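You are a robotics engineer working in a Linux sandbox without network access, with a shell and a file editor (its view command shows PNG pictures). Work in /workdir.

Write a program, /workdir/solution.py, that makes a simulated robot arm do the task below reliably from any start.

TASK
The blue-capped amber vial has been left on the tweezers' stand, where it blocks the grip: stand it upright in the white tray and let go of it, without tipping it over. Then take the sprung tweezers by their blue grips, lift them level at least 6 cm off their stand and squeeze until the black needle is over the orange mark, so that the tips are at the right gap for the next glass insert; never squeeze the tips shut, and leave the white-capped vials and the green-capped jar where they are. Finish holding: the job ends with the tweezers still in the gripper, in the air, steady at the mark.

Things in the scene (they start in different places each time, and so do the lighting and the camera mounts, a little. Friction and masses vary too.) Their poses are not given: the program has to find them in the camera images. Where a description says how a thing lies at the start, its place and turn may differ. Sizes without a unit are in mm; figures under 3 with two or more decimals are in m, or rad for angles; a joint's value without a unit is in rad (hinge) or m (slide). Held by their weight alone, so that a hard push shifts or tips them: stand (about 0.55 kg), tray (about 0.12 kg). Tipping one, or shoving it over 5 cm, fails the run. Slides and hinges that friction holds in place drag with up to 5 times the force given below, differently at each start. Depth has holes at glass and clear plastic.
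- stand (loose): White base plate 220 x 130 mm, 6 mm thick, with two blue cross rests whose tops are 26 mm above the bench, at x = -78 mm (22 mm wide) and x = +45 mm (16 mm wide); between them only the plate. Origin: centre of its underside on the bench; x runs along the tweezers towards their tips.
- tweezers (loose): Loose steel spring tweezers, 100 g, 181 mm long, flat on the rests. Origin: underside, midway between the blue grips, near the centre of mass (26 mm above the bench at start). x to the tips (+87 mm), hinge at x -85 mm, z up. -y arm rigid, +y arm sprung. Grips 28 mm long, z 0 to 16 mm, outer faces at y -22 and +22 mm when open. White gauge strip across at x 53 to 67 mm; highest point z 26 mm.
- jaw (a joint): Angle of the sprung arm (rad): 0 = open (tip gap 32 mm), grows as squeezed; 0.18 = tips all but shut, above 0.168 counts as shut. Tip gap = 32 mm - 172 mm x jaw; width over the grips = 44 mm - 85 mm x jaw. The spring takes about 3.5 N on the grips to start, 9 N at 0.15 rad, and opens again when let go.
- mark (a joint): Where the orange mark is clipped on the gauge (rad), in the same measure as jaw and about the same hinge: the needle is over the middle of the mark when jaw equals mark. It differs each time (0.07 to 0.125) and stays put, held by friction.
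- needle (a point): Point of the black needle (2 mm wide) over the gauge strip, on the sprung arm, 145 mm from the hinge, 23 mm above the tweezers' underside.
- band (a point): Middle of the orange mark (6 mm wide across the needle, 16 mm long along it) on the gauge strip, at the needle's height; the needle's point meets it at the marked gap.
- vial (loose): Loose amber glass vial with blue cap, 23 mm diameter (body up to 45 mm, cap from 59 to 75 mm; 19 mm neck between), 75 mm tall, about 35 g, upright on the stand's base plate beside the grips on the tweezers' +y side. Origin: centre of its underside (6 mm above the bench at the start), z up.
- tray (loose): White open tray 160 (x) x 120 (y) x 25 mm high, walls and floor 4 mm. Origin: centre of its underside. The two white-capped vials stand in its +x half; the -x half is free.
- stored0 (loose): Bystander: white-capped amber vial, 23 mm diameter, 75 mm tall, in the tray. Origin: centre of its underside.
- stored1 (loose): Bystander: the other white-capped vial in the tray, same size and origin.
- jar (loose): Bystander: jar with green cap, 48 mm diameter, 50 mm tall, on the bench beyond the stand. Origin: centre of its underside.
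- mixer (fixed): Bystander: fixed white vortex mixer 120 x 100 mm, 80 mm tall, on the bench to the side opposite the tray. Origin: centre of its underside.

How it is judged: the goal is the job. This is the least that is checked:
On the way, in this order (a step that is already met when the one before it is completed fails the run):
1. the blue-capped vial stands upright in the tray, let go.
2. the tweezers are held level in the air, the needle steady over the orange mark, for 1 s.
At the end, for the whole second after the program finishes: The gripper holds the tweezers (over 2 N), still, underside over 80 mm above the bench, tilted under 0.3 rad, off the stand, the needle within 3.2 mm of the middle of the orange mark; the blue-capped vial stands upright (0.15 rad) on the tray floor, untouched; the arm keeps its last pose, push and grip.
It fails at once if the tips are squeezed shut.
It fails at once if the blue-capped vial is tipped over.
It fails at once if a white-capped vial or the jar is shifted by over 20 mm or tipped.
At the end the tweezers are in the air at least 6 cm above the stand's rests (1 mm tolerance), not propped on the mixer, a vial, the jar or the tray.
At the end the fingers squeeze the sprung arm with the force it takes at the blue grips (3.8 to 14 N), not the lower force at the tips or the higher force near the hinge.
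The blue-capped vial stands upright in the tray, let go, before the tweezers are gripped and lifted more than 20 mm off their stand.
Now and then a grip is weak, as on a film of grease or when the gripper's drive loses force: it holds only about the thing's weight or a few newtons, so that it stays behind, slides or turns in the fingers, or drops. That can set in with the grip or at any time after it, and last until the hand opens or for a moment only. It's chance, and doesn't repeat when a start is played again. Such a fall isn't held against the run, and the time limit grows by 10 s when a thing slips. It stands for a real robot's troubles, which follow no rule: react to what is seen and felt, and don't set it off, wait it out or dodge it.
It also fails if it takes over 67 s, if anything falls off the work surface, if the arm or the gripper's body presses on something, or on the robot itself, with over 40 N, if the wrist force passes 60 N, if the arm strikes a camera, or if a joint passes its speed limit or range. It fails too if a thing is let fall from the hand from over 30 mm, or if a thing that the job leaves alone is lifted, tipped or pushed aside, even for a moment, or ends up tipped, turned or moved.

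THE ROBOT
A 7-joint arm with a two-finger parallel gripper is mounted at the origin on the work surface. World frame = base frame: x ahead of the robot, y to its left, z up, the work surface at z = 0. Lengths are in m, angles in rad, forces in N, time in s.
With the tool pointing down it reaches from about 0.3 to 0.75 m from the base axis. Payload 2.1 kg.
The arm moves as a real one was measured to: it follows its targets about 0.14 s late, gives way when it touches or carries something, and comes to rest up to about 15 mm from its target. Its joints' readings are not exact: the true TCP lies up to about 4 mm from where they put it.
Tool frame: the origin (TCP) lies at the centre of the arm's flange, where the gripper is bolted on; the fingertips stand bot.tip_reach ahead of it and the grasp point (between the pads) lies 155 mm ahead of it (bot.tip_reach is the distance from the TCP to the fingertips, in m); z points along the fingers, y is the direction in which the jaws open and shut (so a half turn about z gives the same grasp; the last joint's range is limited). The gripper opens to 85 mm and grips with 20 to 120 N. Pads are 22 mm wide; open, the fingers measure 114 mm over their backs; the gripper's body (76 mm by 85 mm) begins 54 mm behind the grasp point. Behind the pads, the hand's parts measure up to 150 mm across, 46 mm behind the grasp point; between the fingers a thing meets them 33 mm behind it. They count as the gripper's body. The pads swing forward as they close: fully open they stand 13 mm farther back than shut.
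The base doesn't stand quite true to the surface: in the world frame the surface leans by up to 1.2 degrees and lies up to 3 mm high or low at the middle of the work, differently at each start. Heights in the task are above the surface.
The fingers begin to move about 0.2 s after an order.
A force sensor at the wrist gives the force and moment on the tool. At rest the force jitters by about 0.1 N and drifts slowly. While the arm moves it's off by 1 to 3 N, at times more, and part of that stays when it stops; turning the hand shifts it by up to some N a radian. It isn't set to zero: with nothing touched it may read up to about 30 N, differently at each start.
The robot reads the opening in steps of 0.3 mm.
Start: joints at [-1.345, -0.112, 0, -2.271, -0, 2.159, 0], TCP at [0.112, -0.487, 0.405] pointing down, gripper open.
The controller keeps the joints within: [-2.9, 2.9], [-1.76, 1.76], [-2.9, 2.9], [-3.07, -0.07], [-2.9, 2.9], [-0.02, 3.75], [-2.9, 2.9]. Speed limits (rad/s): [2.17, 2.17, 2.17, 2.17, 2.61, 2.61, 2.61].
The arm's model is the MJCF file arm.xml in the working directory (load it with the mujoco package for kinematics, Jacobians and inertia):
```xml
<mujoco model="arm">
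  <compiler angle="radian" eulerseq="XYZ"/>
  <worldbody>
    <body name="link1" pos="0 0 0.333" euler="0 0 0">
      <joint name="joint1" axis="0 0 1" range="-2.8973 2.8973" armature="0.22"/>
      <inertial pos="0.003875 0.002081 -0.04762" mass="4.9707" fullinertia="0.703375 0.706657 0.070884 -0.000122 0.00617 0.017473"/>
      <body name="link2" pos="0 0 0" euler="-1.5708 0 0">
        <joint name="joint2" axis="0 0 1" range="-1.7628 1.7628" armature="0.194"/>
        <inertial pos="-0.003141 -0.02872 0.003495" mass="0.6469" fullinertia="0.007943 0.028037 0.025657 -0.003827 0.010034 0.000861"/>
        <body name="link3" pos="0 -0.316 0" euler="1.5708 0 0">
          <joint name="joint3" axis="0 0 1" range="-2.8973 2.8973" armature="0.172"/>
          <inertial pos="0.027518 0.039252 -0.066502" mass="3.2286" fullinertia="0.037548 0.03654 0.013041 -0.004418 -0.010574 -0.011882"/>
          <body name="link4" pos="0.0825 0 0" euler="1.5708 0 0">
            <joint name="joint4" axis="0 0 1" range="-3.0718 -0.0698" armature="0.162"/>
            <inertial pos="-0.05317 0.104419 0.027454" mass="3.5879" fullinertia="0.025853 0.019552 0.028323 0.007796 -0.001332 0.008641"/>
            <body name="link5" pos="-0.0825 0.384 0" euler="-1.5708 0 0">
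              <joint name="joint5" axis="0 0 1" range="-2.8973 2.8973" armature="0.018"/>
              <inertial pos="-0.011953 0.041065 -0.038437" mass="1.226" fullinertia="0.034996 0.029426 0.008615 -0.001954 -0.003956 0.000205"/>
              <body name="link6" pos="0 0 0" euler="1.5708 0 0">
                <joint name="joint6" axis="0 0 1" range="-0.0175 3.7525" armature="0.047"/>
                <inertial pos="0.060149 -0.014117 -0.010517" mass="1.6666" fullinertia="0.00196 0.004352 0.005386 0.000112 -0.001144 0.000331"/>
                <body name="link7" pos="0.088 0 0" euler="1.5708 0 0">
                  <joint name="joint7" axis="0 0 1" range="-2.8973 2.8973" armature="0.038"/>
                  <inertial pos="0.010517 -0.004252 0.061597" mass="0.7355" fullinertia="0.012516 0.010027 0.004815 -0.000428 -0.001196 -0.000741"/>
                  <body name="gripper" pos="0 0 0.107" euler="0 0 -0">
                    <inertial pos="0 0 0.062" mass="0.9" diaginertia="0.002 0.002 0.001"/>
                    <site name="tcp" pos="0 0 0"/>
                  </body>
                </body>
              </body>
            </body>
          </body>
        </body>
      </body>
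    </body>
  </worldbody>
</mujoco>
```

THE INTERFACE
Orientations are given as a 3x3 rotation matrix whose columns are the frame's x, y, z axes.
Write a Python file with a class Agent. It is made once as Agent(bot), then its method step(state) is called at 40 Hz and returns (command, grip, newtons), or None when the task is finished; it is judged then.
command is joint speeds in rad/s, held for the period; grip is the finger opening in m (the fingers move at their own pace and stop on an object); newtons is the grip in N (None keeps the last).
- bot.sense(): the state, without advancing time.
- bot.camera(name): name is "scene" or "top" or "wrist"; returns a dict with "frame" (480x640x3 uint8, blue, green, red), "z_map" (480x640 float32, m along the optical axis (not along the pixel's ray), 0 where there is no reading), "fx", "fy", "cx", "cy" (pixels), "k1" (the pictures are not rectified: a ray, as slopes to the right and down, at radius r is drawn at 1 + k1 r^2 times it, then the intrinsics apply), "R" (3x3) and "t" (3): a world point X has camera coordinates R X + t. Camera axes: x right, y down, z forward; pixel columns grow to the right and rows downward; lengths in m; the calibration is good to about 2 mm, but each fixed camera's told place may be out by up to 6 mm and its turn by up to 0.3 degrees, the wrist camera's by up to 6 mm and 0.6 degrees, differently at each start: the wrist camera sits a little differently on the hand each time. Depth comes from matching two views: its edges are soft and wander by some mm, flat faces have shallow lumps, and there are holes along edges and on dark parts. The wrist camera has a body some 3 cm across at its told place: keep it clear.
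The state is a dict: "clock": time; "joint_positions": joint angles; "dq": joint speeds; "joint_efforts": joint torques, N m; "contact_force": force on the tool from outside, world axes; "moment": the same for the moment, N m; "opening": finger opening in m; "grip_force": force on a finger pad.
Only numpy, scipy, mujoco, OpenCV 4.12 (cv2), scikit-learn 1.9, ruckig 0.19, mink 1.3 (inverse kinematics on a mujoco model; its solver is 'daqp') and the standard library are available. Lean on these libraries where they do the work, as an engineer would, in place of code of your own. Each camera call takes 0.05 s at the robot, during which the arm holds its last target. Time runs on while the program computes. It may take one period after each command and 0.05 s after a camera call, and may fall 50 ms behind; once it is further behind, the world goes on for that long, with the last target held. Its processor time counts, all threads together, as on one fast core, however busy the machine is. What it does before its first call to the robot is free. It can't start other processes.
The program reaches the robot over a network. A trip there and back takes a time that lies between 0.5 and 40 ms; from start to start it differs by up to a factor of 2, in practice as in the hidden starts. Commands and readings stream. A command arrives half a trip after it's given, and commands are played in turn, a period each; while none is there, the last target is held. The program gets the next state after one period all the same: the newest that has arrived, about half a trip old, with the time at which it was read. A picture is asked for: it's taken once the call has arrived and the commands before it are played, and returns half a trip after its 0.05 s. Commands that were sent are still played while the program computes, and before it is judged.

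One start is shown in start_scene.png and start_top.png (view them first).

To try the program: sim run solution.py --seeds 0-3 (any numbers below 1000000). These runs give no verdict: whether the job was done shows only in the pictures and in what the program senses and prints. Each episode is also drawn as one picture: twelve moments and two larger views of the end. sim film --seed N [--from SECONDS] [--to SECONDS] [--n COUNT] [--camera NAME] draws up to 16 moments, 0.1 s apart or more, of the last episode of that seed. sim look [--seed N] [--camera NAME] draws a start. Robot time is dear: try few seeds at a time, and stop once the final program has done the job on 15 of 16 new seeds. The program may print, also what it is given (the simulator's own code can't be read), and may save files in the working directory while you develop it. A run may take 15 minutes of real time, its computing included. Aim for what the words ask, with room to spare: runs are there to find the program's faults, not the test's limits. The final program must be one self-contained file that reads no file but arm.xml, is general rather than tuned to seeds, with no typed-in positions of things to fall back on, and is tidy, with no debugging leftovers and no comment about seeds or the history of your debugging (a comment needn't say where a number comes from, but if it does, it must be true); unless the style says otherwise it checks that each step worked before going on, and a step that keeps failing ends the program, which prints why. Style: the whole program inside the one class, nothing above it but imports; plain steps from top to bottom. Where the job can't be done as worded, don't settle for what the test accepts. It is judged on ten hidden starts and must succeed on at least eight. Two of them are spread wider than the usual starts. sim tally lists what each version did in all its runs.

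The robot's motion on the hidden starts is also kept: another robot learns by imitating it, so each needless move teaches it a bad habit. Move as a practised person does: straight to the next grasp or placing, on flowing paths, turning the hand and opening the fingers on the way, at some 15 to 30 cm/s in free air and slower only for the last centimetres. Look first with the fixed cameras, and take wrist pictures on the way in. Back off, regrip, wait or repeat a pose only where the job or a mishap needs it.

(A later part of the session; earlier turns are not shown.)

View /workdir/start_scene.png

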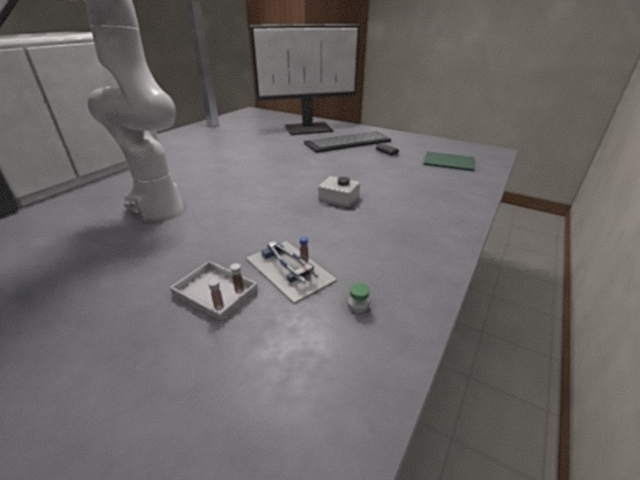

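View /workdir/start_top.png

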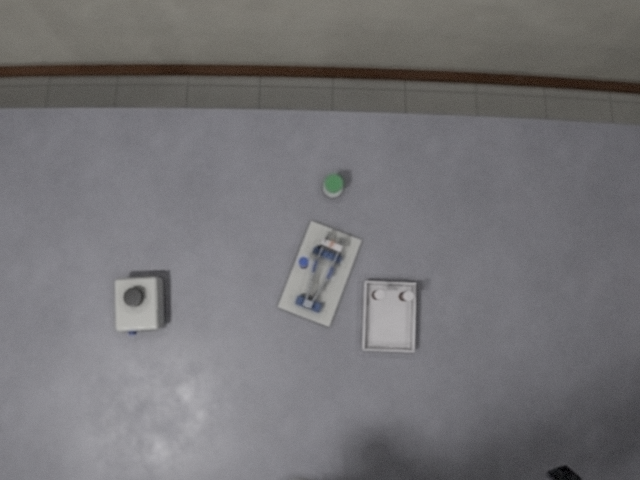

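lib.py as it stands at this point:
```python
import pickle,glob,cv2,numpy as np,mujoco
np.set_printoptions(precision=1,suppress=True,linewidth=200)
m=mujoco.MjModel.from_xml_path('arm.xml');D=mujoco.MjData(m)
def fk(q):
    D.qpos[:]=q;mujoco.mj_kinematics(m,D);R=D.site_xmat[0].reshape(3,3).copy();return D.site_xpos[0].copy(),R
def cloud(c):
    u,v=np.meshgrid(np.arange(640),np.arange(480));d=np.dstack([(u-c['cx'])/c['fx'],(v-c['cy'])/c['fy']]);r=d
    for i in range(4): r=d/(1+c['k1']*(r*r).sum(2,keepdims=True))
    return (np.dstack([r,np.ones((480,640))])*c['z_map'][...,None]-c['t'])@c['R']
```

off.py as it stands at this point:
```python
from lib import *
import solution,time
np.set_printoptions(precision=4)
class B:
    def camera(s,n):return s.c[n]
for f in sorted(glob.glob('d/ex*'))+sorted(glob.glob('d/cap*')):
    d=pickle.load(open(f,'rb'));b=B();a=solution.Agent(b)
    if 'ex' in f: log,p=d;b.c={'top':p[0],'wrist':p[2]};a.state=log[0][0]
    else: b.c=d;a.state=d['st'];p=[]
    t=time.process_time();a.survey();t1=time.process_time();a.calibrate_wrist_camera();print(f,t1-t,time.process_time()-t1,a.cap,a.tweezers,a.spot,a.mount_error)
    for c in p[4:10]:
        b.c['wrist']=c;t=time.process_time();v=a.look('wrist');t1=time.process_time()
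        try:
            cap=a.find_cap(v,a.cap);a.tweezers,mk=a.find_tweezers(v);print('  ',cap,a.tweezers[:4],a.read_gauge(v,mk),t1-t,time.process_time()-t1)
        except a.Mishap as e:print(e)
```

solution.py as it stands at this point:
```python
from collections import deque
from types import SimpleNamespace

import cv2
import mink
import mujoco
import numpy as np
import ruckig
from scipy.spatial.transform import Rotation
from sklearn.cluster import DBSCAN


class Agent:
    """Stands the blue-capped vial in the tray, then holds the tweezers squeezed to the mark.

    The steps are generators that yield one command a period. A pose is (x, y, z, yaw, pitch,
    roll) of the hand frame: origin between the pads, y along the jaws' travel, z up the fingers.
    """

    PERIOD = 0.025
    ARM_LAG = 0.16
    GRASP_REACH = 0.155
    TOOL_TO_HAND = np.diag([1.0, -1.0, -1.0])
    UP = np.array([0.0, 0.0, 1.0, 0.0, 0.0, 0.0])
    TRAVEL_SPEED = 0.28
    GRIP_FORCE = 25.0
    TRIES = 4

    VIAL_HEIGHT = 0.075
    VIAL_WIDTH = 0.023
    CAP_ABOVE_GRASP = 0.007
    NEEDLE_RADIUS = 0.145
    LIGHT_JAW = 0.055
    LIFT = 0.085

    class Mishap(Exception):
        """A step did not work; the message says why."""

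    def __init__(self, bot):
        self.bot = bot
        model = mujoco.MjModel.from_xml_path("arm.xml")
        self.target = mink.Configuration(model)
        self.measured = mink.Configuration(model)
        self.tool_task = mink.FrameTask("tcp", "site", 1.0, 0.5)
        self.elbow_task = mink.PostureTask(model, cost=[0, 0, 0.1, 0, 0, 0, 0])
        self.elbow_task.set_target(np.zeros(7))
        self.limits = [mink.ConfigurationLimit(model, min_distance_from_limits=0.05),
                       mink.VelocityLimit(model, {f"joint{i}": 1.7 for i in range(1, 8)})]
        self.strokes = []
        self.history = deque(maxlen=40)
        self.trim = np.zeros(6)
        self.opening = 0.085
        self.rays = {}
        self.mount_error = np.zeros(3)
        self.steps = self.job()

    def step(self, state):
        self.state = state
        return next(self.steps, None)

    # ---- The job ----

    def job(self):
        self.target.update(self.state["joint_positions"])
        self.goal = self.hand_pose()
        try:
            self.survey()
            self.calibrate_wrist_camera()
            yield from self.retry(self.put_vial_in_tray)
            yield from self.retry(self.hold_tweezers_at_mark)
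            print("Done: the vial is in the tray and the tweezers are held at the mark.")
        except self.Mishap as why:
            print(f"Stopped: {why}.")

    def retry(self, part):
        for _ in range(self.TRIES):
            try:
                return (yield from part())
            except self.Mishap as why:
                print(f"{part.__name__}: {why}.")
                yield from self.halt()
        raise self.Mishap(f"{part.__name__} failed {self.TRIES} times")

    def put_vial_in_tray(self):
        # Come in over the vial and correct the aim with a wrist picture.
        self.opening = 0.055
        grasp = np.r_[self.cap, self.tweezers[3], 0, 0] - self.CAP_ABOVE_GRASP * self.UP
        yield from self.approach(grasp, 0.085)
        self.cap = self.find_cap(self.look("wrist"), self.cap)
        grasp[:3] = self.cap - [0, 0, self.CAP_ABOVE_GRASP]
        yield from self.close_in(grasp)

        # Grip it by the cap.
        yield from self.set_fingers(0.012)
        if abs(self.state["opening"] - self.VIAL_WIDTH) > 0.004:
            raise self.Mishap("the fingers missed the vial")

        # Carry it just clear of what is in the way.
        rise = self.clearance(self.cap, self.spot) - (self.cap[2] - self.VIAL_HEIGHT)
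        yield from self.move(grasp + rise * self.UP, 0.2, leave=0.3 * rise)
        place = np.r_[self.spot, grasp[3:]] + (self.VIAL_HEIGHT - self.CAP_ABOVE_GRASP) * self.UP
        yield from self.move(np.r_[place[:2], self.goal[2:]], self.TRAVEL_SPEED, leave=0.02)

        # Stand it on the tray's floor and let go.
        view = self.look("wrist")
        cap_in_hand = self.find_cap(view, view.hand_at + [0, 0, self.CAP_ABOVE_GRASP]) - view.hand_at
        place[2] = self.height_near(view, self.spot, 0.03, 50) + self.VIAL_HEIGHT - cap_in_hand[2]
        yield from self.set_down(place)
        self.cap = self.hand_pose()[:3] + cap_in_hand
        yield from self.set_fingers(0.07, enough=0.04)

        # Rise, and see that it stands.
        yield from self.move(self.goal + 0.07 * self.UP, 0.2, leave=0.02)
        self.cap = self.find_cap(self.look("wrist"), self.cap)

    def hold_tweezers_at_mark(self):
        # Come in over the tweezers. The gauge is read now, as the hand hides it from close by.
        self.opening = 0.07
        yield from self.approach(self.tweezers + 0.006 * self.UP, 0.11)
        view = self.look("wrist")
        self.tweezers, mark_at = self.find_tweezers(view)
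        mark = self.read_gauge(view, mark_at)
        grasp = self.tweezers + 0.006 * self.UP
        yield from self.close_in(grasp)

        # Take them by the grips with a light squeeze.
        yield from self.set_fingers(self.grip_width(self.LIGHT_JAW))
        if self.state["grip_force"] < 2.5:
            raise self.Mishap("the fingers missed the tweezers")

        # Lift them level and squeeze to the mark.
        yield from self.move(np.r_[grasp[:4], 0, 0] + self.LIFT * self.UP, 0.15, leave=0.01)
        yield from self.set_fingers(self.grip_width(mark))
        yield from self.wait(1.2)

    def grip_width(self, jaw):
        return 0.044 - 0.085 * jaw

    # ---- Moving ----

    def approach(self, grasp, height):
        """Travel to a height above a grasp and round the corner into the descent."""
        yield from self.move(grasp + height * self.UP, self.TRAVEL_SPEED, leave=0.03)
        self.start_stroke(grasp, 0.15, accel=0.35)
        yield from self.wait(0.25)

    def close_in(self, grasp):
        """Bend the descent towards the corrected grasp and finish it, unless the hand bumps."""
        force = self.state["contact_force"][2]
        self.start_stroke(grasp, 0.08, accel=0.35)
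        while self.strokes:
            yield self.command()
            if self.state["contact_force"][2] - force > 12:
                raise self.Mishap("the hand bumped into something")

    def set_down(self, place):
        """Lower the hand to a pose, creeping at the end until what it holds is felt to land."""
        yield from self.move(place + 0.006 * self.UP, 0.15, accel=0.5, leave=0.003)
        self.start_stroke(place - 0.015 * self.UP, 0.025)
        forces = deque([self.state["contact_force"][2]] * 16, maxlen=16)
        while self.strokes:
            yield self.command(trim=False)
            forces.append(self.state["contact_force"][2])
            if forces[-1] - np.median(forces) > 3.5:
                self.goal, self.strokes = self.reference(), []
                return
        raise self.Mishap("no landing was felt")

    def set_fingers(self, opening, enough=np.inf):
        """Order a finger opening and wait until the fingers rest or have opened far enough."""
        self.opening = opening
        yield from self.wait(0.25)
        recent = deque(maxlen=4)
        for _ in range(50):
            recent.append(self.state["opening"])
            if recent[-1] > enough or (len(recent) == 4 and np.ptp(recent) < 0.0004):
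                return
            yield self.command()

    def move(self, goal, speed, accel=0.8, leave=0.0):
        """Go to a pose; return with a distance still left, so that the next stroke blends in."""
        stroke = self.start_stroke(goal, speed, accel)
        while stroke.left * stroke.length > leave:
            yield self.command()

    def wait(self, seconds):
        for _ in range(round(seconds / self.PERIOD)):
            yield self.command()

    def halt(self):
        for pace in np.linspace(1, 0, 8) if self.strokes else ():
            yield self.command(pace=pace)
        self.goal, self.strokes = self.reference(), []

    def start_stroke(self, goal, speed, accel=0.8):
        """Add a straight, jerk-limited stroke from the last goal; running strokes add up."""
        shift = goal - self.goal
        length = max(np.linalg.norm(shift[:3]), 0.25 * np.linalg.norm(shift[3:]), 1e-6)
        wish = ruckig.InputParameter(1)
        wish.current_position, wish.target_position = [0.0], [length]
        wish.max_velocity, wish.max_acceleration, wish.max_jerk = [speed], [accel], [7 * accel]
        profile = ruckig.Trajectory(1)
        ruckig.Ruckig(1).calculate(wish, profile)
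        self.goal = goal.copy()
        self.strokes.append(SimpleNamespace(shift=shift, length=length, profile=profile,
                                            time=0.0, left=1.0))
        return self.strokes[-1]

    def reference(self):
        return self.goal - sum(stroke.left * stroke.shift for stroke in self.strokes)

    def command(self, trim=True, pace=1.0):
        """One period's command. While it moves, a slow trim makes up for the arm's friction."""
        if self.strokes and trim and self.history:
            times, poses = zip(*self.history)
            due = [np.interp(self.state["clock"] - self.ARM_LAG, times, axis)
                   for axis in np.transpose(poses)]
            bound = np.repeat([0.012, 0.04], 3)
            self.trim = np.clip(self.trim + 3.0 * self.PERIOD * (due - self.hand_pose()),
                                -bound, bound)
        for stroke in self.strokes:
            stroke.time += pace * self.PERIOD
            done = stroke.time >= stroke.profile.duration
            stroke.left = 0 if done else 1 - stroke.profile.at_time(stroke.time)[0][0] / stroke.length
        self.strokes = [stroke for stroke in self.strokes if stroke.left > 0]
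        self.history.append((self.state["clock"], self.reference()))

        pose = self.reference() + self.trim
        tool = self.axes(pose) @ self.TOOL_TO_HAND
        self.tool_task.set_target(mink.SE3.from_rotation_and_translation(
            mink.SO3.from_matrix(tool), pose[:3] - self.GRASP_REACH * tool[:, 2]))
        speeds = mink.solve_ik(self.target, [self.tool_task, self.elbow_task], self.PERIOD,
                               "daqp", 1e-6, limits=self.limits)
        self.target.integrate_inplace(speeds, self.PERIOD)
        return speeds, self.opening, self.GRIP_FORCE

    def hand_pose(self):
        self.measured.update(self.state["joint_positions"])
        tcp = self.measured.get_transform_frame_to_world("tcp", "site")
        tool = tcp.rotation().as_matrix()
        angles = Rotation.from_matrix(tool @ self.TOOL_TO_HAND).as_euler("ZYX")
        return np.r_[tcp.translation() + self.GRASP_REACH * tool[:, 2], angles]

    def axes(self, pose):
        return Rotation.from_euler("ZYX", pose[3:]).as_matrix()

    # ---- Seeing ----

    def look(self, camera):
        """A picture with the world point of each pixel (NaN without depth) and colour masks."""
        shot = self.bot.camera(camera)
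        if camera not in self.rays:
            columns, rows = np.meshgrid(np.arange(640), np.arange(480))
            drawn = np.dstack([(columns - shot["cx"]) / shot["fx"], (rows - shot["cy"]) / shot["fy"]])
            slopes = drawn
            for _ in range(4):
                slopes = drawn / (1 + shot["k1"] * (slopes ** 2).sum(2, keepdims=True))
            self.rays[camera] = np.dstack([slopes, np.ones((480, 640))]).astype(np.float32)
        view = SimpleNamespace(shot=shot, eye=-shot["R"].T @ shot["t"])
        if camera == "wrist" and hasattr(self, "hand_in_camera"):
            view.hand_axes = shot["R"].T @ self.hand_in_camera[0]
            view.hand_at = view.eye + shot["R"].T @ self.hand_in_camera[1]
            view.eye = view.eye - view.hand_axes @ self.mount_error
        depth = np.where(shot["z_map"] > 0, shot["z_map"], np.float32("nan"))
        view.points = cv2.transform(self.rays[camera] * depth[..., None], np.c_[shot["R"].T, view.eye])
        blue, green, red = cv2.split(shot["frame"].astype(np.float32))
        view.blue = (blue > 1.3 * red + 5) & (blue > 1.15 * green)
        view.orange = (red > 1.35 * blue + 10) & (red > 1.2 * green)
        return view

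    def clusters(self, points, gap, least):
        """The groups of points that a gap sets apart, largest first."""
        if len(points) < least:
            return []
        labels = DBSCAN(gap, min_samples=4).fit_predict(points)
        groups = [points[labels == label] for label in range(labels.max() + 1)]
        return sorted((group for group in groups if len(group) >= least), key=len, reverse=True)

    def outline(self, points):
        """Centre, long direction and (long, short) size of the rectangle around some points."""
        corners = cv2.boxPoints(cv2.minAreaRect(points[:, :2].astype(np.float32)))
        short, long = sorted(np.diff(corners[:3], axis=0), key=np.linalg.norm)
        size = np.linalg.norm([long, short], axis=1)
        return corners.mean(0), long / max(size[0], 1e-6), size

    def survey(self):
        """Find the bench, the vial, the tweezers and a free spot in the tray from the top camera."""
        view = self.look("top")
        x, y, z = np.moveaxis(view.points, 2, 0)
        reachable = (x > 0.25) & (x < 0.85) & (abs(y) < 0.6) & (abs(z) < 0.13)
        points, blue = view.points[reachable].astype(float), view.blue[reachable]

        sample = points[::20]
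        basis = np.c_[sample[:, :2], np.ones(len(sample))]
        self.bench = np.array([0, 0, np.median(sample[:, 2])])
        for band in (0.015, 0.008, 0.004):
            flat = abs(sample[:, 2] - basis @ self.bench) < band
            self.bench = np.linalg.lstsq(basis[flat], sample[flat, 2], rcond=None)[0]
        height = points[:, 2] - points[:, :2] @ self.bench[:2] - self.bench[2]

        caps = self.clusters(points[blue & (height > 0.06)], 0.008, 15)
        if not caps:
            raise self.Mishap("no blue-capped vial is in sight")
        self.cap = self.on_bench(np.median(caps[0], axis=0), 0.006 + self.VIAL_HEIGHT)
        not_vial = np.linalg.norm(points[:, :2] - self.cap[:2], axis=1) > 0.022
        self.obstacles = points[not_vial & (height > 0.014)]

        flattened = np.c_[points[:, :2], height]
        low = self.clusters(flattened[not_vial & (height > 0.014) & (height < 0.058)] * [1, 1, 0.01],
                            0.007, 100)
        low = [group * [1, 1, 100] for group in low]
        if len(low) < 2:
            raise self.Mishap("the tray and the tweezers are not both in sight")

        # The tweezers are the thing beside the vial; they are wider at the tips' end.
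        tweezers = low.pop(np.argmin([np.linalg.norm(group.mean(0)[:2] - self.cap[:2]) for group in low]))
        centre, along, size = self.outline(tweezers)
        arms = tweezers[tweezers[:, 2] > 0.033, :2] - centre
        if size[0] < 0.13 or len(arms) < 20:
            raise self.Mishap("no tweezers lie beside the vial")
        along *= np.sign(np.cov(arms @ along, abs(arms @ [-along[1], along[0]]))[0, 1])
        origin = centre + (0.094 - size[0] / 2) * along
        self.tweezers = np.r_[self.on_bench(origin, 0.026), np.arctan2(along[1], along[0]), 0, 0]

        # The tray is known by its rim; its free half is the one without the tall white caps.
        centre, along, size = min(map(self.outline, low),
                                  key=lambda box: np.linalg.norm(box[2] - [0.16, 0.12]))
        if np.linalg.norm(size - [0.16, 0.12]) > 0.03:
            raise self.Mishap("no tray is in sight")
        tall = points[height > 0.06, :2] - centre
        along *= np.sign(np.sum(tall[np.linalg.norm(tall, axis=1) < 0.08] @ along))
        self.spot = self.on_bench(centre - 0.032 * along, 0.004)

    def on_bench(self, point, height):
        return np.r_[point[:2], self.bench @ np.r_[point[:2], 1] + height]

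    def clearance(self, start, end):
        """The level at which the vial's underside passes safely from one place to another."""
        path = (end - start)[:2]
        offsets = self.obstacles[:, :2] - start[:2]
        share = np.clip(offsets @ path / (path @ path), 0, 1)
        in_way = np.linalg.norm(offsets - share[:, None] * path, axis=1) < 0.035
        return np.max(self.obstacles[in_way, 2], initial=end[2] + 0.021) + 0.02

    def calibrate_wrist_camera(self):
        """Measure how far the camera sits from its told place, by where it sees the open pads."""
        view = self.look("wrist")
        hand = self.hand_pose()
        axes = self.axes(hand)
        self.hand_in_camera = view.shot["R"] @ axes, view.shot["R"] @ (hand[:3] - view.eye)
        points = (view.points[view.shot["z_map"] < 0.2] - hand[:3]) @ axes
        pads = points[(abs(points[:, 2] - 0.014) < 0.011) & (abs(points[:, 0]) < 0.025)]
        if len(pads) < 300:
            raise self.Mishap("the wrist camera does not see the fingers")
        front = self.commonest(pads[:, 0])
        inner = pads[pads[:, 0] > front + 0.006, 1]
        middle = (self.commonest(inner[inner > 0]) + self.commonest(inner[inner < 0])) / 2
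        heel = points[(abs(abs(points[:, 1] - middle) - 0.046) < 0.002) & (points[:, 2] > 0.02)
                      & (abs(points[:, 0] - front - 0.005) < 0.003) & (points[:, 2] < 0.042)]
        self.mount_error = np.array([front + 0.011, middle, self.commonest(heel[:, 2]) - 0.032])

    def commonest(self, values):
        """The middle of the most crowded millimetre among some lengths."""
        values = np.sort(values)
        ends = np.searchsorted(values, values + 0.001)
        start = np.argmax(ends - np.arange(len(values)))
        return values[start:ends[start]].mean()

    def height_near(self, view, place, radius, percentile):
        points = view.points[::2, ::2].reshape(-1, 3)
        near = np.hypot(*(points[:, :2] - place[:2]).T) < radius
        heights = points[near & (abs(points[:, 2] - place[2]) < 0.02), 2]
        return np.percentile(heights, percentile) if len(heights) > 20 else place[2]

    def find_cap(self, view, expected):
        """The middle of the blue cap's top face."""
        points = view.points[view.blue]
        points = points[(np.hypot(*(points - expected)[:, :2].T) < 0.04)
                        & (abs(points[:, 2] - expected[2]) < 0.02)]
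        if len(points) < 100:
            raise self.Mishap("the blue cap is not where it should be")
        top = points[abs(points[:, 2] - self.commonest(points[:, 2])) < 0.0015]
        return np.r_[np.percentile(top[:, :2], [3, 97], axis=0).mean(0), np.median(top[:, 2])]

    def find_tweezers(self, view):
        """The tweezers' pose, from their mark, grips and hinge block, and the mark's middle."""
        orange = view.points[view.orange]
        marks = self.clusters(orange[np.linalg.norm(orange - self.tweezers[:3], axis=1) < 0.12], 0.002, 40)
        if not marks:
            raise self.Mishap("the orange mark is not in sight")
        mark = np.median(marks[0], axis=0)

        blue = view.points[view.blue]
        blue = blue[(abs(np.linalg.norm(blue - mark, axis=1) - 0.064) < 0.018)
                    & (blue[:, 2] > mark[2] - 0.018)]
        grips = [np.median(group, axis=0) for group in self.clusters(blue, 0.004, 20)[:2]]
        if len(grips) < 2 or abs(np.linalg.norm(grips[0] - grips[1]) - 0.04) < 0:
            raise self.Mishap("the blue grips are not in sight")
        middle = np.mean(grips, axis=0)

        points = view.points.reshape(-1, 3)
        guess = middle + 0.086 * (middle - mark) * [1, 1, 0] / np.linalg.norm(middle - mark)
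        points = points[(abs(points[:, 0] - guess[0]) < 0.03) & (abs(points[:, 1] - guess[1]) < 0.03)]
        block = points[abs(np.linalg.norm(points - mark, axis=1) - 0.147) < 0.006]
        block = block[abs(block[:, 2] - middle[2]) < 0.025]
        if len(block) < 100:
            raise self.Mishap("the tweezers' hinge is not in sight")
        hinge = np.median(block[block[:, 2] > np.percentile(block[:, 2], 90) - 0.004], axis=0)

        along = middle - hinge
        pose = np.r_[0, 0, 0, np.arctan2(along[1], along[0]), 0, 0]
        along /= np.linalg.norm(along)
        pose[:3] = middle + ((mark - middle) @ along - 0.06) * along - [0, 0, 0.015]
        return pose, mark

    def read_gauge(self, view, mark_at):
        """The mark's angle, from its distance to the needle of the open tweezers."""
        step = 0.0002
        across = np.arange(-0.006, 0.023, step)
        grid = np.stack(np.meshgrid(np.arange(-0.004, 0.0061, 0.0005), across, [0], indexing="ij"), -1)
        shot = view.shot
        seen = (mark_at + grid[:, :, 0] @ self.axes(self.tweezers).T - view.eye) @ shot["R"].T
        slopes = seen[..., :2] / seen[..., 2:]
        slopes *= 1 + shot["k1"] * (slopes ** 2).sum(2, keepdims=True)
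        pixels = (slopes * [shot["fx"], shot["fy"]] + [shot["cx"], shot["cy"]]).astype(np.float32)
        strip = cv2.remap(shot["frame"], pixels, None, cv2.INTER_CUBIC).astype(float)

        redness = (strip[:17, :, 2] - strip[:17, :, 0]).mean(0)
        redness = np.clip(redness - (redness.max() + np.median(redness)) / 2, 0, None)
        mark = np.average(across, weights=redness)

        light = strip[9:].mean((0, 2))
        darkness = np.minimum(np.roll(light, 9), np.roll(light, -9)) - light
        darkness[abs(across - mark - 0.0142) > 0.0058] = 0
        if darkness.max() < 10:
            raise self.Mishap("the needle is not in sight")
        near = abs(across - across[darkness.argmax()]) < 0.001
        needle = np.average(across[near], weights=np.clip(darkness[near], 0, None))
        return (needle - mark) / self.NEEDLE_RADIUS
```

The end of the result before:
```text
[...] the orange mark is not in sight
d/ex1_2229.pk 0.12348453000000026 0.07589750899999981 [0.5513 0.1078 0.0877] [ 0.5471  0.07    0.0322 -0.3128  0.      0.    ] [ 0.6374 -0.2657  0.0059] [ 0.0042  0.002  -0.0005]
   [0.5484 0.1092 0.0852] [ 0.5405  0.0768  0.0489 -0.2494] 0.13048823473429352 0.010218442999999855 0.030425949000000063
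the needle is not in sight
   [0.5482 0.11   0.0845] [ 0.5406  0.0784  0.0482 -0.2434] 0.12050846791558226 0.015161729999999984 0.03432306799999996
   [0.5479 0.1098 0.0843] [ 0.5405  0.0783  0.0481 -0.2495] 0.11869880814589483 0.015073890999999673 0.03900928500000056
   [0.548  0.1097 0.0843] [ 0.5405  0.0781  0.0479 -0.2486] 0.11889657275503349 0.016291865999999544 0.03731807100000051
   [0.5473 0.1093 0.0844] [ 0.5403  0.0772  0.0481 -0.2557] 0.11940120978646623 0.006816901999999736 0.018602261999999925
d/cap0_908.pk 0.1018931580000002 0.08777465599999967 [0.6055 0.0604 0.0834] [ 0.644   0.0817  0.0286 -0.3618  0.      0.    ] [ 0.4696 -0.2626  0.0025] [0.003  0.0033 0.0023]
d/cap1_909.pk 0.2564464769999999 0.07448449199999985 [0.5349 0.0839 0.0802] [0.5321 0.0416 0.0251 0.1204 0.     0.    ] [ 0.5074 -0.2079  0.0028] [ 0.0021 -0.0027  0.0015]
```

```bash
cd /workdir; cat > e.py <<'E'
from lib import *
import solution
ims=[]
for f in sorted(glob.glob('d/ex*'))+sorted(glob.glob('d/cap*')):
    d=pickle.load(open(f,'rb'));c=d[1][0] if 'ex' in f else d['top']
    P=cloud(c);ok=(c['z_map']>0)&(abs(P[...,2])<.006);w=np.linalg.lstsq(np.c_[P[ok][:,:2],np.ones(ok.sum())],P[ok][:,2],rcond=None)[0]
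    h=P[...,2]-P[...,:2]@w[:2]-w[2]
    im=c['frame'].copy();im[h>.009]=(255,0,0);im[h>.014]=(0,255,0);im[h>.033]=(0,255,255);im[h>.058]=(0,0,255);im[c['z_map']==0]=0
    ims.append(cv2.resize(im[170:350,100:540],None,fx=2,fy=2,interpolation=0))
cv2.imwrite('o.png',np.vstack([np.hstack(ims[:2]),np.hstack(ims[2:])]))
E
python e.py
```

View /workdir/o.png

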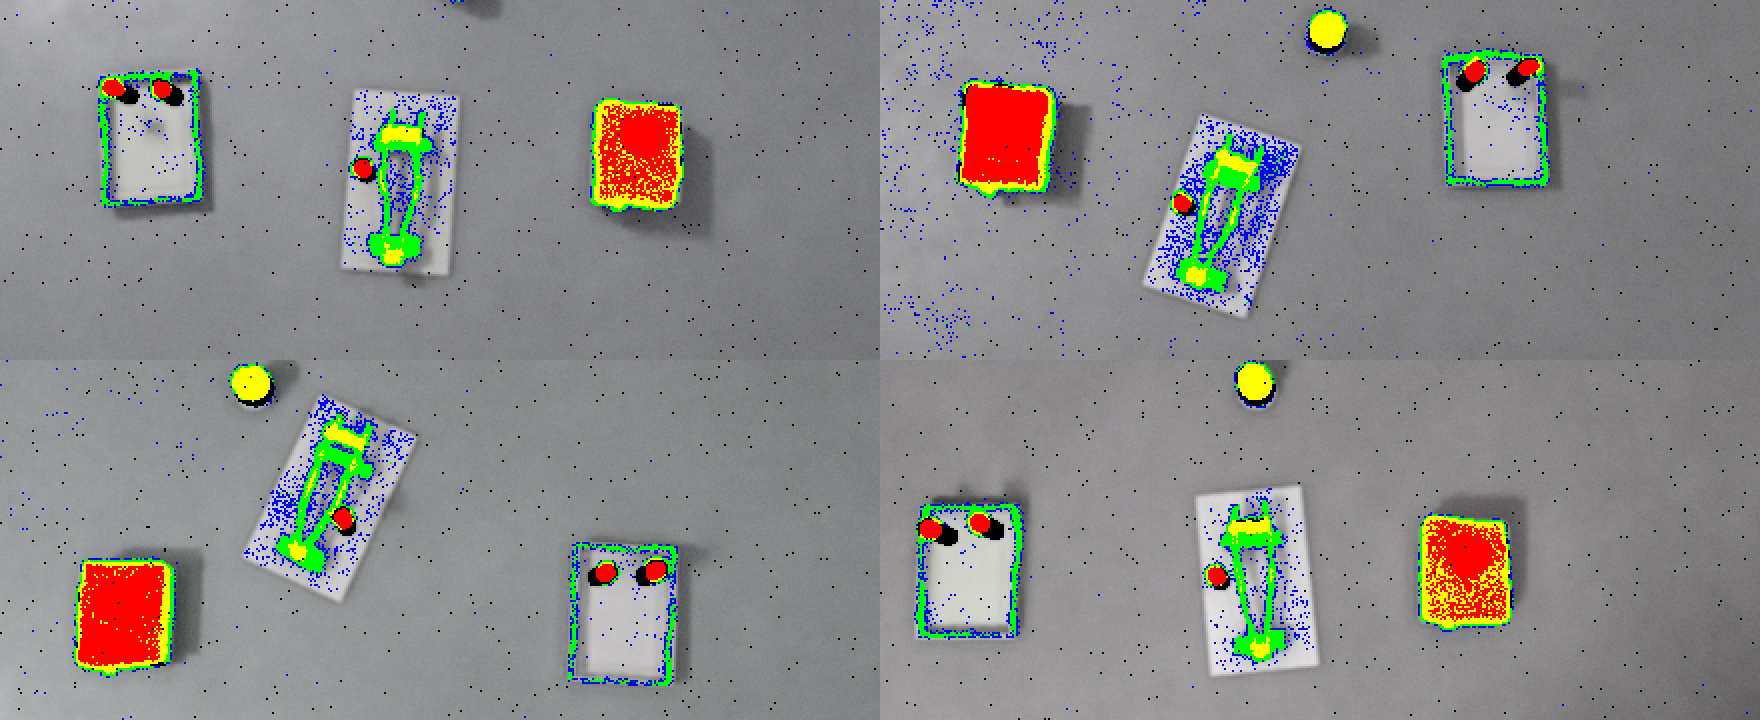

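```bash
cd /workdir; python - <<'E'
s=open('solution.py').read()
a=s.index('    def outline(');b=s.index('    def survey(')
s=s[:a]+s[b:]
a=s.index('        flattened = np.c_');b=s.index('    def on_bench(')
s=s[:a]+'''        cells = [np.arange(0.25, 0.851, self.CELL), np.arange(-0.6, 0.601, self.CELL)]
        count = np.histogram2d(*points[not_vial, :2].T, cells)[0]
        relief = np.histogram2d(*points[not_vial, :2].T, cells, weights=1000 * height[not_vial])[0]
        relief = (relief / np.maximum(count, 1)).astype(np.float32)

        origin, yaw = self.match("the tweezers' stand", relief, cells, self.STAND_SHAPE, 2 * np.pi)
        self.tweezers = np.r_[self.on_bench(origin, 0.026), yaw, 0, 0]

        # The tray's free half is the one without the tall white caps.
        centre, yaw = self.match("the tray", relief, cells, self.TRAY_SHAPE, np.pi)
        along = np.array([np.cos(yaw), np.sin(yaw)])
        tall = points[not_vial & (height > 0.06), :2] - centre
        along *= np.sign(np.sum(tall[np.linalg.norm(tall, axis=1) < 0.08] @ along))
        self.spot = self.on_bench(centre - 0.032 * along, 0.004)

    def match(self, name, relief, cells, shape, turn):
        """The place and yaw at which a shape made of boxes best fits the height map."""
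        half = round(1.3 * np.abs(shape)[:, :4].max() / 1000 / self.CELL)
        x, y = np.mgrid[-half:half + 1, -half:half + 1] * self.CELL * 1000
        relief = np.pad(np.clip(relief, 0, max(box[4] for box in shape)), half)
        fits = []
        for yaw in np.arange(-turn / 2, turn / 2, 0.1):
            u, v = x * np.cos(yaw) + y * np.sin(yaw), y * np.cos(yaw) - x * np.sin(yaw)
            template = np.zeros(x.shape, np.float32)
            for x0, x1, y0, y1, top in shape:
                template[(u >= x0) & (u <= x1) & (v >= y0) & (v <= y1)] = top
            scores = cv2.matchTemplate(relief, cv2.blur(template, (2, 2)), cv2.TM_CCOEFF_NORMED)
            fits.append((*cv2.minMaxLoc(scores)[1::2], yaw))
        score, (column, row), yaw = max(fits)
        self.dbg = score, max(f[0] for f in fits if abs(np.sin((f[2]-yaw)/2))>.3 and turn>4 or abs(np.sin(f[2]-yaw))>.5); print(name,self.dbg)
        if score < 0.35:
            raise self.Mishap(f"{name} is not in sight")
        return np.array([cells[0][row], cells[1][column]]) + self.CELL, yaw

'''+s[b:]
s=s.replace('''    LIFT = 0.085
''','''    LIFT = 0.085

    # Shapes seen from above, as boxes drawn in turn: x from, x to, y from, y to, top (mm).
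    CELL = 0.004
    TRAY_SHAPE = [(-82, 82, -62, 62, 20), (-74, 74, -54, 54, 4)]
    STAND_SHAPE = [(-110, 110, -65, 65, 6), (-89, -67, -30, 30, 26), (37, 53, -30, 30, 26),
                   (-78, -40, -14, 14, 30), (-40, 85, -23, 23, 32), (-55, 37, -11, 11, 6),
                   (67, 85, -14, 14, 6), (-94, -78, -10, 10, 42), (53, 67, -22, 22, 47)]
''')
s=s.replace("& (blue[:, 2] > mark[2] - 0.018)]","& (abs(blue[:, 2] - mark[2] + 0.005) < 0.013)]")
s=s.replace("- 0.04) < 0:","- 0.04) > 0.006:")
open('solution.py','w').write(s)
E
python off.py
```

```text
the tweezers' stand (0.8848235011100769, 0.7899258136749268)
the tray (0.6987199187278748, 0.4211095869541168)
d/ex0_2230.pk 0.3636714790000002 0.10935742800000003 [0.5698 0.0645 0.0804] [ 0.562   0.024   0.0251 -0.0416  0.      0.    ] [0.5783 0.3279 0.0043] [-0.0005  0.0016  0.0031]
the blue cap is not where it should be
the orange mark is not in sight
   [0.5697 0.0666 0.0797] [ 0.5581  0.0263  0.0249 -0.0831] 0.12382462794596442 0.015208678000000031 0.030777798999999995
   [0.5697 0.0671 0.0796] [ 0.5588  0.0263  0.025  -0.0829] 0.12232779583253223 0.011200110999999957 0.03679632099999974
   [0.57   0.0671 0.0797] [ 0.5583  0.0264  0.025  -0.0819] 0.12241924213984166 0.01618588600000015 0.02661354799999982
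the orange mark is not in sight
the tweezers' stand (0.8839077949523926, 0.7975943088531494)
the tray (0.6777737140655518, 0.39948800206184387)
d/ex1_2229.pk 0.3185648510000001 0.08854175299999989 [0.5513 0.1078 0.0877] [ 0.55    0.068   0.0321 -0.3416  0.      0.    ] [ 0.638  -0.2689  0.0058] [ 0.0042  0.002  -0.0005]
   [0.5484 0.1092 0.0852] [ 0.5437  0.0684  0.0301 -0.3343] 0.13176829034253648 0.01631596600000007 0.03133187599999987
the needle is not in sight
   [0.5482 0.11   0.0845] [ 0.5437  0.069   0.0295 -0.3403] 0.12166489788864712 0.015246771000000159 0.030043608999999805
   [0.5479 0.1098 0.0843] [ 0.5435  0.0687  0.0294 -0.3498] 0.1198229916253953 0.0146907220000001 0.025073572999999794
   [0.548  0.1097 0.0843] [ 0.5435  0.0686  0.0293 -0.3475] 0.11998498923472543 0.015260497999999956 0.02611984100000031
   [0.5473 0.1093 0.0844] [ 0.5433  0.0683  0.0294 -0.3468] 0.12049521546918093 0.015259688999999632 0.01750493300000011
the tweezers' stand (0.6860666871070862, 0.6537817716598511)
the tray (0.6881122589111328, 0.44413554668426514)
d/cap0_908.pk 0.2953499820000003 0.09792325000000002 [0.6055 0.0604 0.0834] [0.626  0.096  0.0288 2.7584 0.     0.    ] [ 0.4661 -0.2617  0.0025] [0.003  0.0033 0.0023]
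the tweezers' stand (0.8847544193267822, 0.7748439311981201)
the tray (0.6695463061332703, 0.4485052227973938)
d/cap1_909.pk 0.4273900819999996 0.08270728900000002 [0.5349 0.0839 0.0802] [0.538  0.044  0.025  0.0584 0.     0.    ] [0.522  0.3951 0.0044] [ 0.0021 -0.0027  0.0015]
```

```bash
cd /workdir; python - <<'E'
s=open('solution.py').read()
a=s.index('        half = round(1.3');b=s.index('        score, (column')
s=s[:a]+'''        half = round(np.hypot(*shape[0][1:4:2]) / 1000 / self.CELL)
        x, y = np.mgrid[-half:half + 1, -half:half + 1] * self.CELL * 1000
        relief = np.pad(np.clip(relief, 0, max(box[4] for box in shape)), half)
        fits = []
        for yaw in np.arange(-turn / 2, turn / 2, 0.1):
            u, v = x * np.cos(yaw) + y * np.sin(yaw), y * np.cos(yaw) - x * np.sin(yaw)
            template, mask = np.zeros((2, *x.shape), np.float32)
            for x0, x1, y0, y1, top in shape:
                inside = (u >= x0) & (u <= x1) & (v >= y0) & (v <= y1)
                template[inside], mask[inside] = top, 1
            template = cv2.blur(template, (3, 3))
            misfit = cv2.matchTemplate(relief, template, cv2.TM_SQDIFF, mask=mask)
            least, _, at, _ = cv2.minMaxLoc(misfit)
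            fits.append((1 - least / np.sum(mask * template ** 2), at, yaw))
'''+s[b:]
s=s.replace("TRAY_SHAPE = [(-82","TRAY_SHAPE = [(-92, 92, -72, 72, 0), (-82")
s=s.replace("cells[1][column]]) + self.CELL,","cells[1][column]]) + self.CELL / 2,")
open('solution.py','w').write(s)
s=open('off.py').read()
s=s.replace("a.read_gauge(v,mk),","a.read_gauge(v,mk),(v.eye-mk)@a.axes(a.tweezers),")
open('off.py','w').write(s)
E
python off.py
```

```text
the tweezers' stand (np.float32(0.8471495), np.float32(0.7417221))
the tray (np.float32(0.5094117), np.float32(0.3578282))
d/ex0_2230.pk 1.204629336 0.11058681400000037 [0.5698 0.0645 0.0804] [ 0.56    0.026   0.0251 -0.0416  0.      0.    ] [0.5803 0.3299 0.0043] [-0.0005  0.0016  0.0031]
the blue cap is not where it should be
the orange mark is not in sight
   [0.5697 0.0666 0.0797] [ 0.5581  0.0263  0.0249 -0.0831] 0.12382462794596442 [-0.1948 -0.0352  0.2445] 0.01577542899999962 0.04140033799999987
   [0.5697 0.0671 0.0796] [ 0.5588  0.0263  0.025  -0.0829] 0.12232779583253223 [-0.1835 -0.0256  0.2417] 0.016227765000000005 0.04166547899999973
   [0.57   0.0671 0.0797] [ 0.5583  0.0264  0.025  -0.0819] 0.12241924213984166 [-0.1816 -0.025   0.2347] 0.015334369999999709 0.045880927999999876
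the orange mark is not in sight
the tweezers' stand (np.float32(0.8660029), np.float32(0.7409319))
the tray (np.float32(0.50511247), np.float32(0.4272871))
d/ex1_2229.pk 1.242233015 0.07773167300000061 [0.5513 0.1078 0.0877] [ 0.548   0.07    0.0322 -0.3416  0.      0.    ] [ 0.636  -0.2669  0.0059] [ 0.0042  0.002  -0.0005]
   [0.5484 0.1092 0.0852] [ 0.5437  0.0684  0.0301 -0.3343] 0.13176829034253648 [-0.2047 -0.1554  0.2642] 0.015784527000000104 0.029817430000000478
the needle is not in sight
   [0.5482 0.11   0.0845] [ 0.5437  0.069   0.0295 -0.3403] 0.12166489788864712 [-0.1543 -0.0367  0.2441] 0.010367822000000082 0.03035292000000034
   [0.5479 0.1098 0.0843] [ 0.5435  0.0687  0.0294 -0.3498] 0.1198229916253953 [-0.1454 -0.0232  0.2412] 0.010411602000000464 0.030996627999999582
   [0.548  0.1097 0.0843] [ 0.5435  0.0686  0.0293 -0.3475] 0.11998498923472543 [-0.1454 -0.0225  0.2351] 0.014899219999999325 0.030887578000000637
   [0.5473 0.1093 0.0844] [ 0.5433  0.0683  0.0294 -0.3468] 0.12049521546918093 [-0.1406 -0.0197  0.1921] 0.014420561000000554 0.017294473999999838
the tweezers' stand (np.float32(0.8340984), np.float32(0.72300476))
the tray (np.float32(0.49704516), np.float32(0.37722486))
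d/cap0_908.pk 1.344454292 0.08698784800000059 [0.6055 0.0604 0.0834] [ 0.652   0.086   0.0287 -0.4416  0.      0.    ] [ 0.4681 -0.2597  0.0025] [0.003  0.0033 0.0023]
the tweezers' stand (np.float32(0.8377166), np.float32(0.72764516))
the tray (np.float32(0.4368471), np.float32(0.35677224))
d/cap1_909.pk 1.4097240070000003 0.09312975099999932 [0.5349 0.0839 0.0802] [0.536  0.042  0.0251 0.0584 0.     0.    ] [0.52   0.3931 0.0044] [ 0.0021 -0.0027  0.0015]
```

```bash
cd /workdir; python - <<'E'
s=open('solution.py').read()
a=s.index('        caps = self.clusters(points[blue');b=s.index('    def on_bench(')
s=s[:a]+'''        caps = self.clusters(points[blue & (height > 0.06)], 0.008, 15)
        if not caps:
            raise self.Mishap("no blue-capped vial is in sight")
        self.cap = self.on_bench(np.median(caps[0], axis=0), 0.006 + self.VIAL_HEIGHT)
        not_vial = np.linalg.norm(points[:, :2] - self.cap[:2], axis=1) > 0.02
        self.obstacles = points[not_vial & (height > 0.014)]
        relief = np.c_[points[:, :2], height][not_vial]

        origin, yaw = self.match("the tweezers' stand", self.STAND_SHAPE, relief, self.cap)
        self.tweezers = np.r_[self.on_bench(origin, 0.026), yaw, 0, 0]

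        # The tray is under the white caps, which are tall and narrow; its other half is free.
        stored = [group.mean(0) for group in self.clusters(relief[relief[:, 2] > 0.045], 0.012, 20)
                  if np.ptp(group[:, :2], axis=0).max() < 0.04 and np.median(group[:, 2]) > 0.062]
        if not stored:
            raise self.Mishap("no white-capped vials are in sight")
        stored = np.mean(stored, axis=0)[:2]
        centre, yaw = self.match("the tray", self.TRAY_SHAPE, relief, stored)
        along = np.array([np.cos(yaw), np.sin(yaw)])
        self.spot = self.on_bench(centre - 0.032 * along * np.sign((stored - centre) @ along), 0.004)

    def match(self, name, shape, relief, near):
        """The place (near a given one) and yaw at which a shape best fits the measured heights."""
        half, search = round(np.hypot(*shape[0][1:4:2]) / self.CELL), round(80 / self.CELL)
        edges = (np.arange(-half - search, half + search + 2) - 0.5) * self.CELL
        places = 1000 * (relief[:, :2] - near[:2])
        heights = np.clip(1000 * relief[:, 2], 0, max(box[4] for box in shape))
        inside = abs(places).max(1) < edges[-1]
        total = np.histogram2d(*places[inside].T, [edges, edges], weights=heights[inside])[0]
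        count = np.histogram2d(*places[inside].T, [edges, edges])[0]
        image = (total / np.maximum(count, 1)).astype(np.float32)

        x, y = np.mgrid[-half:half + 1, -half:half + 1] * self.CELL
        fits = []
        for yaw in np.arange(-np.pi, np.pi, 0.1):
            u, v = x * np.cos(yaw) + y * np.sin(yaw), y * np.cos(yaw) - x * np.sin(yaw)
            template, mask = np.zeros((2, *x.shape), np.float32)
            for x0, x1, y0, y1, top in shape:
                inside = (u >= x0) & (u <= x1) & (v >= y0) & (v <= y1)
                template[inside], mask[inside] = top, 1
            scores = cv2.matchTemplate(image, cv2.blur(template, (3, 3)), cv2.TM_CCOEFF_NORMED, mask=mask)
            _, score, _, (column, row) = cv2.minMaxLoc(scores)
            fits.append((score, row, column, yaw))
        score, row, column, yaw = max(fits)
        print(name,score, max(f[0] for f in fits if abs(np.sin((f[3]-yaw)/2))>.3 and len(shape)>4 or abs(np.sin(f[3]-yaw))>.5)) #DBG
        if score < 0.4:
            raise self.Mishap(f"{name} is not in sight")
        return near[:2] + (np.array([row, column]) - search) * self.CELL / 1000, yaw

'''+s[b:]
s=s.replace("CELL = 0.004","CELL = 4")
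a=s.index('        step = 0.0002');b=s.index("        redness = np.clip")
s=s[:a]+'''        across = np.arange(-0.006, 0.023, 0.0002)
        blue, _, red = self.profile(view, mark_at, np.linspace(-0.004, 0.004, 17), across, 0).T
        redness = red - blue
'''+s[b:]
s=s.replace("light = strip[9:].mean((0, 2))","light = self.profile(view, mark_at, np.linspace(0, 0.005, 11), across, 0.0025).mean(1)")
s+='''
    def profile(self, view, origin, along, across, up):
        """The colours across the tweezers on a level patch near a point, averaged along them."""
        patch = np.stack(np.meshgrid(along, across, [up], indexing="ij"), -1)[:, :, 0]
        shot = view.shot
        seen = (origin + patch @ self.axes(self.tweezers).T - view.eye) @ shot["R"].T
        slopes = seen[..., :2] / seen[..., 2:]
        slopes *= 1 + shot["k1"] * (slopes ** 2).sum(2, keepdims=True)
        pixels = (slopes * [shot["fx"], shot["fy"]] + [shot["cx"], shot["cy"]]).astype(np.float32)
        return cv2.remap(shot["frame"], pixels, None, cv2.INTER_CUBIC).mean(0)
'''
open('solution.py','w').write(s)
E
python off.py
cat > dev.py <<'E'
import pickle,os,time,numpy as np
ns={};exec(open('solution.py').read(),ns);Base=ns['Agent']
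class Agent(Base):
    def __init__(s,bot):
        super().__init__(bot);s.log=[];s.pics=[];s.ev=[]
        for n in('find_cap','find_tweezers','read_gauge','survey','calibrate_wrist_camera','held_tweezers','find_lying_vial'):
            if hasattr(s,n):s.wrap(n)
    def wrap(s,n):
        f=getattr(s,n)
        def g(*a):
            r=f(*a);o={'survey':lambda:np.r_[s.cap,s.tweezers[:4],s.spot],'calibrate_wrist_camera':lambda:s.mount_error}.get(n,lambda:r)()
            print('%.2f'%s.state['clock'],n,np.round(np.hstack(o if isinstance(o,tuple) else [o])*1000,1).tolist());return r
        setattr(s,n,g)
    def look(s,c):
        v=super().look(c);s.pics.append(dict(v.shot,n=len(s.log),cam=c));return v
    def step(s,st):
        r=super().step(st)
        s.log.append((st,s.reference(),s.trim.copy(),s.opening))
        if r is None:
            print('end %.2f opening %.2f force %.2f'%(st['clock'],st['opening']*1000,st['grip_force']))
            s.pics.append(dict(s.bot.camera('wrist'),n=len(s.log),cam='wrist'))
            n='d/run_%d_%d.pk'%(time.time(),os.getpid());print(n)
            pickle.dump((s.log,s.pics),open(n,'wb'))
        return r
E
sim run dev.py --seeds 1-2
```

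```text
the tweezers' stand 0.8250043988227844 0.7263755202293396
the tray 0.58137047290802 0.2737150192260742
d/ex0_2230.pk 0.5209367980000001 0.0735684430000001 [0.5698 0.0645 0.0804] [ 0.5618  0.0245  0.0251 -0.0416  0.      0.    ] [0.5799 0.3316 0.0043] [-0.0005  0.0016  0.0031]
the blue cap is not where it should be
the orange mark is not in sight
   [0.5697 0.0666 0.0797] [ 0.5581  0.0263  0.0249 -0.0831] 0.11862252467925265 [-0.1948 -0.0352  0.2445] 0.009027785999999871 0.02999491100000018
   [0.5697 0.0671 0.0796] [ 0.5588  0.0263  0.025  -0.0829] 0.11818161519211683 [-0.1835 -0.0256  0.2417] 0.008944905999999975 0.02466113400000003
   [0.57   0.0671 0.0797] [ 0.5583  0.0264  0.025  -0.0819] 0.11717227499111889 [-0.1816 -0.025   0.2347] 0.01329479400000011 0.025842162000000002
the orange mark is not in sight
the tweezers' stand 0.844677746295929 0.7311528921127319
the tray 0.6242873668670654 0.3428994417190552
d/ex1_2229.pk 0.5364727789999999 0.06529359600000006 [0.5513 0.1078 0.0877] [ 0.5473  0.0718  0.0322 -0.3416  0.      0.    ] [ 0.6358 -0.2673  0.0058] [ 0.0042  0.002  -0.0005]
   [0.5484 0.1092 0.0852] [ 0.5437  0.0684  0.0301 -0.3343] 0.11987168927633711 [-0.2047 -0.1554  0.2642] 0.01284313600000031 0.024455122999999634
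the needle is not in sight
   [0.5482 0.11   0.0845] [ 0.5437  0.069   0.0295 -0.3403] 0.11713202497922044 [-0.1543 -0.0367  0.2441] 0.009878863000000404 0.023756496999999932
   [0.5479 0.1098 0.0843] [ 0.5435  0.0687  0.0294 -0.3498] 0.11640626470758082 [-0.1454 -0.0232  0.2412] 0.012873085999999923 0.023920946000000054
   [0.548  0.1097 0.0843] [ 0.5435  0.0686  0.0293 -0.3475] 0.11648088593033366 [-0.1454 -0.0225  0.2351] 0.008808256000000014 0.02437667500000007
   [0.5473 0.1093 0.0844] [ 0.5433  0.0683  0.0294 -0.3468] 0.11636565280027862 [-0.1406 -0.0197  0.1921] 0.008465817000000264 0.030285139000000072
the tweezers' stand 0.8071864247322083 0.7004905343055725
the tray 0.5615240931510925 0.28489452600479126
d/cap0_908.pk 0.49468621000000024 0.07097016099999998 [0.6055 0.0604 0.0834] [ 0.6535  0.0844  0.0287 -0.3416  0.      0.    ] [ 0.4674 -0.2604  0.0025] [0.003  0.0033 0.0023]
the tweezers' stand 0.83567875623703 0.708337664604187
the tray 0.55549556016922 0.3067528009414673
d/cap1_909.pk 0.6243280759999994 0.0588788840000003 [0.5349 0.0839 0.0802] [0.5389 0.0439 0.025  0.0584 0.     0.    ] [0.5196 0.3961 0.0045] [ 0.0021 -0.0027  0.0015]
seed 1: ran (15.27 s, 0.23 s of it while the program computed)
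  peaks (forces smoothed over 0.04 s; joint_speed as a share of its limit): {'wrist_N': 4.55, 'joint_speed': 0.34}
  printed:
    the tweezers' stand 0.83567875623703 0.708337664604187
    the tray 0.55549556016922 0.3067528009414673
    0.00 survey [534.9, 83.9, 80.2, 538.9, 43.9, 25.0, 58.4, 519.6, 396.1, 4.5]
    0.00 calibrate_wrist_camera [2.1, -2.6, 1.6]
    3.32 find_cap [541.4, 76.9, 83.8]
    6.54 find_cap [521.9, 343.3, 133.5]
    8.34 find_cap [523.5, 395.7, 82.8]
    10.07 find_tweezers [541.2999877929688, 35.099998474121094, 29.799999237060547, 70.69999694824219, 0.0, 0.0, 600.9000244140625, 42.099998474121094, 51.29999923706055]
    10.07 read_gauge [110.8]
    Done: the vial is in the tray and the tweezers are held at the mark.
    end 13.93 opening 34.80 force 7.00
    d/run_1799217486_5490.pk
seed 2: ran (21.41 s, 0.26 s of it while the program computed)
  peaks (forces smoothed over 0.04 s; joint_speed as a share of its limit): {'wrist_N': 6.78, 'joint_speed': 0.37}
  printed:
    the tweezers' stand 0.844677746295929 0.7311528921127319
    the tray 0.6242873668670654 0.3428994417190552
    0.00 survey [551.3, 107.8, 87.7, 547.3, 71.8, 32.2, -341.6, 635.8, -267.3, 5.8]
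    0.00 calibrate_wrist_camera [4.2, 2.0, -0.2]
    3.44 find_cap [548.2, 110.6, 83.8]
    put_vial_in_tray: the blue cap is not where it should be.
    9.02 find_cap [548.7, 111.5, 83.8]
    12.56 find_cap [622.0, -219.8, 155.5]
    14.42 find_cap [637.8, -266.3, 78.1]
    16.16 find_tweezers [543.2000122070312, 68.9000015258789, 29.100000381469727, -348.70001220703125, 0.0, 0.0, 600.2000122070312, 50.400001525878906, 51.099998474121094]
    16.16 read_gauge [116.9]
    Done: the vial is in the tray and the tweezers are held at the mark.
    end 20.04 opening 34.10 force 7.43
    d/run_1799217515_5489.pk
seed 1 drawn, picture: /workdir/pics/film_6_1.png
seed 2 drawn, picture: /workdir/pics/film_6_2.png
2 run
```

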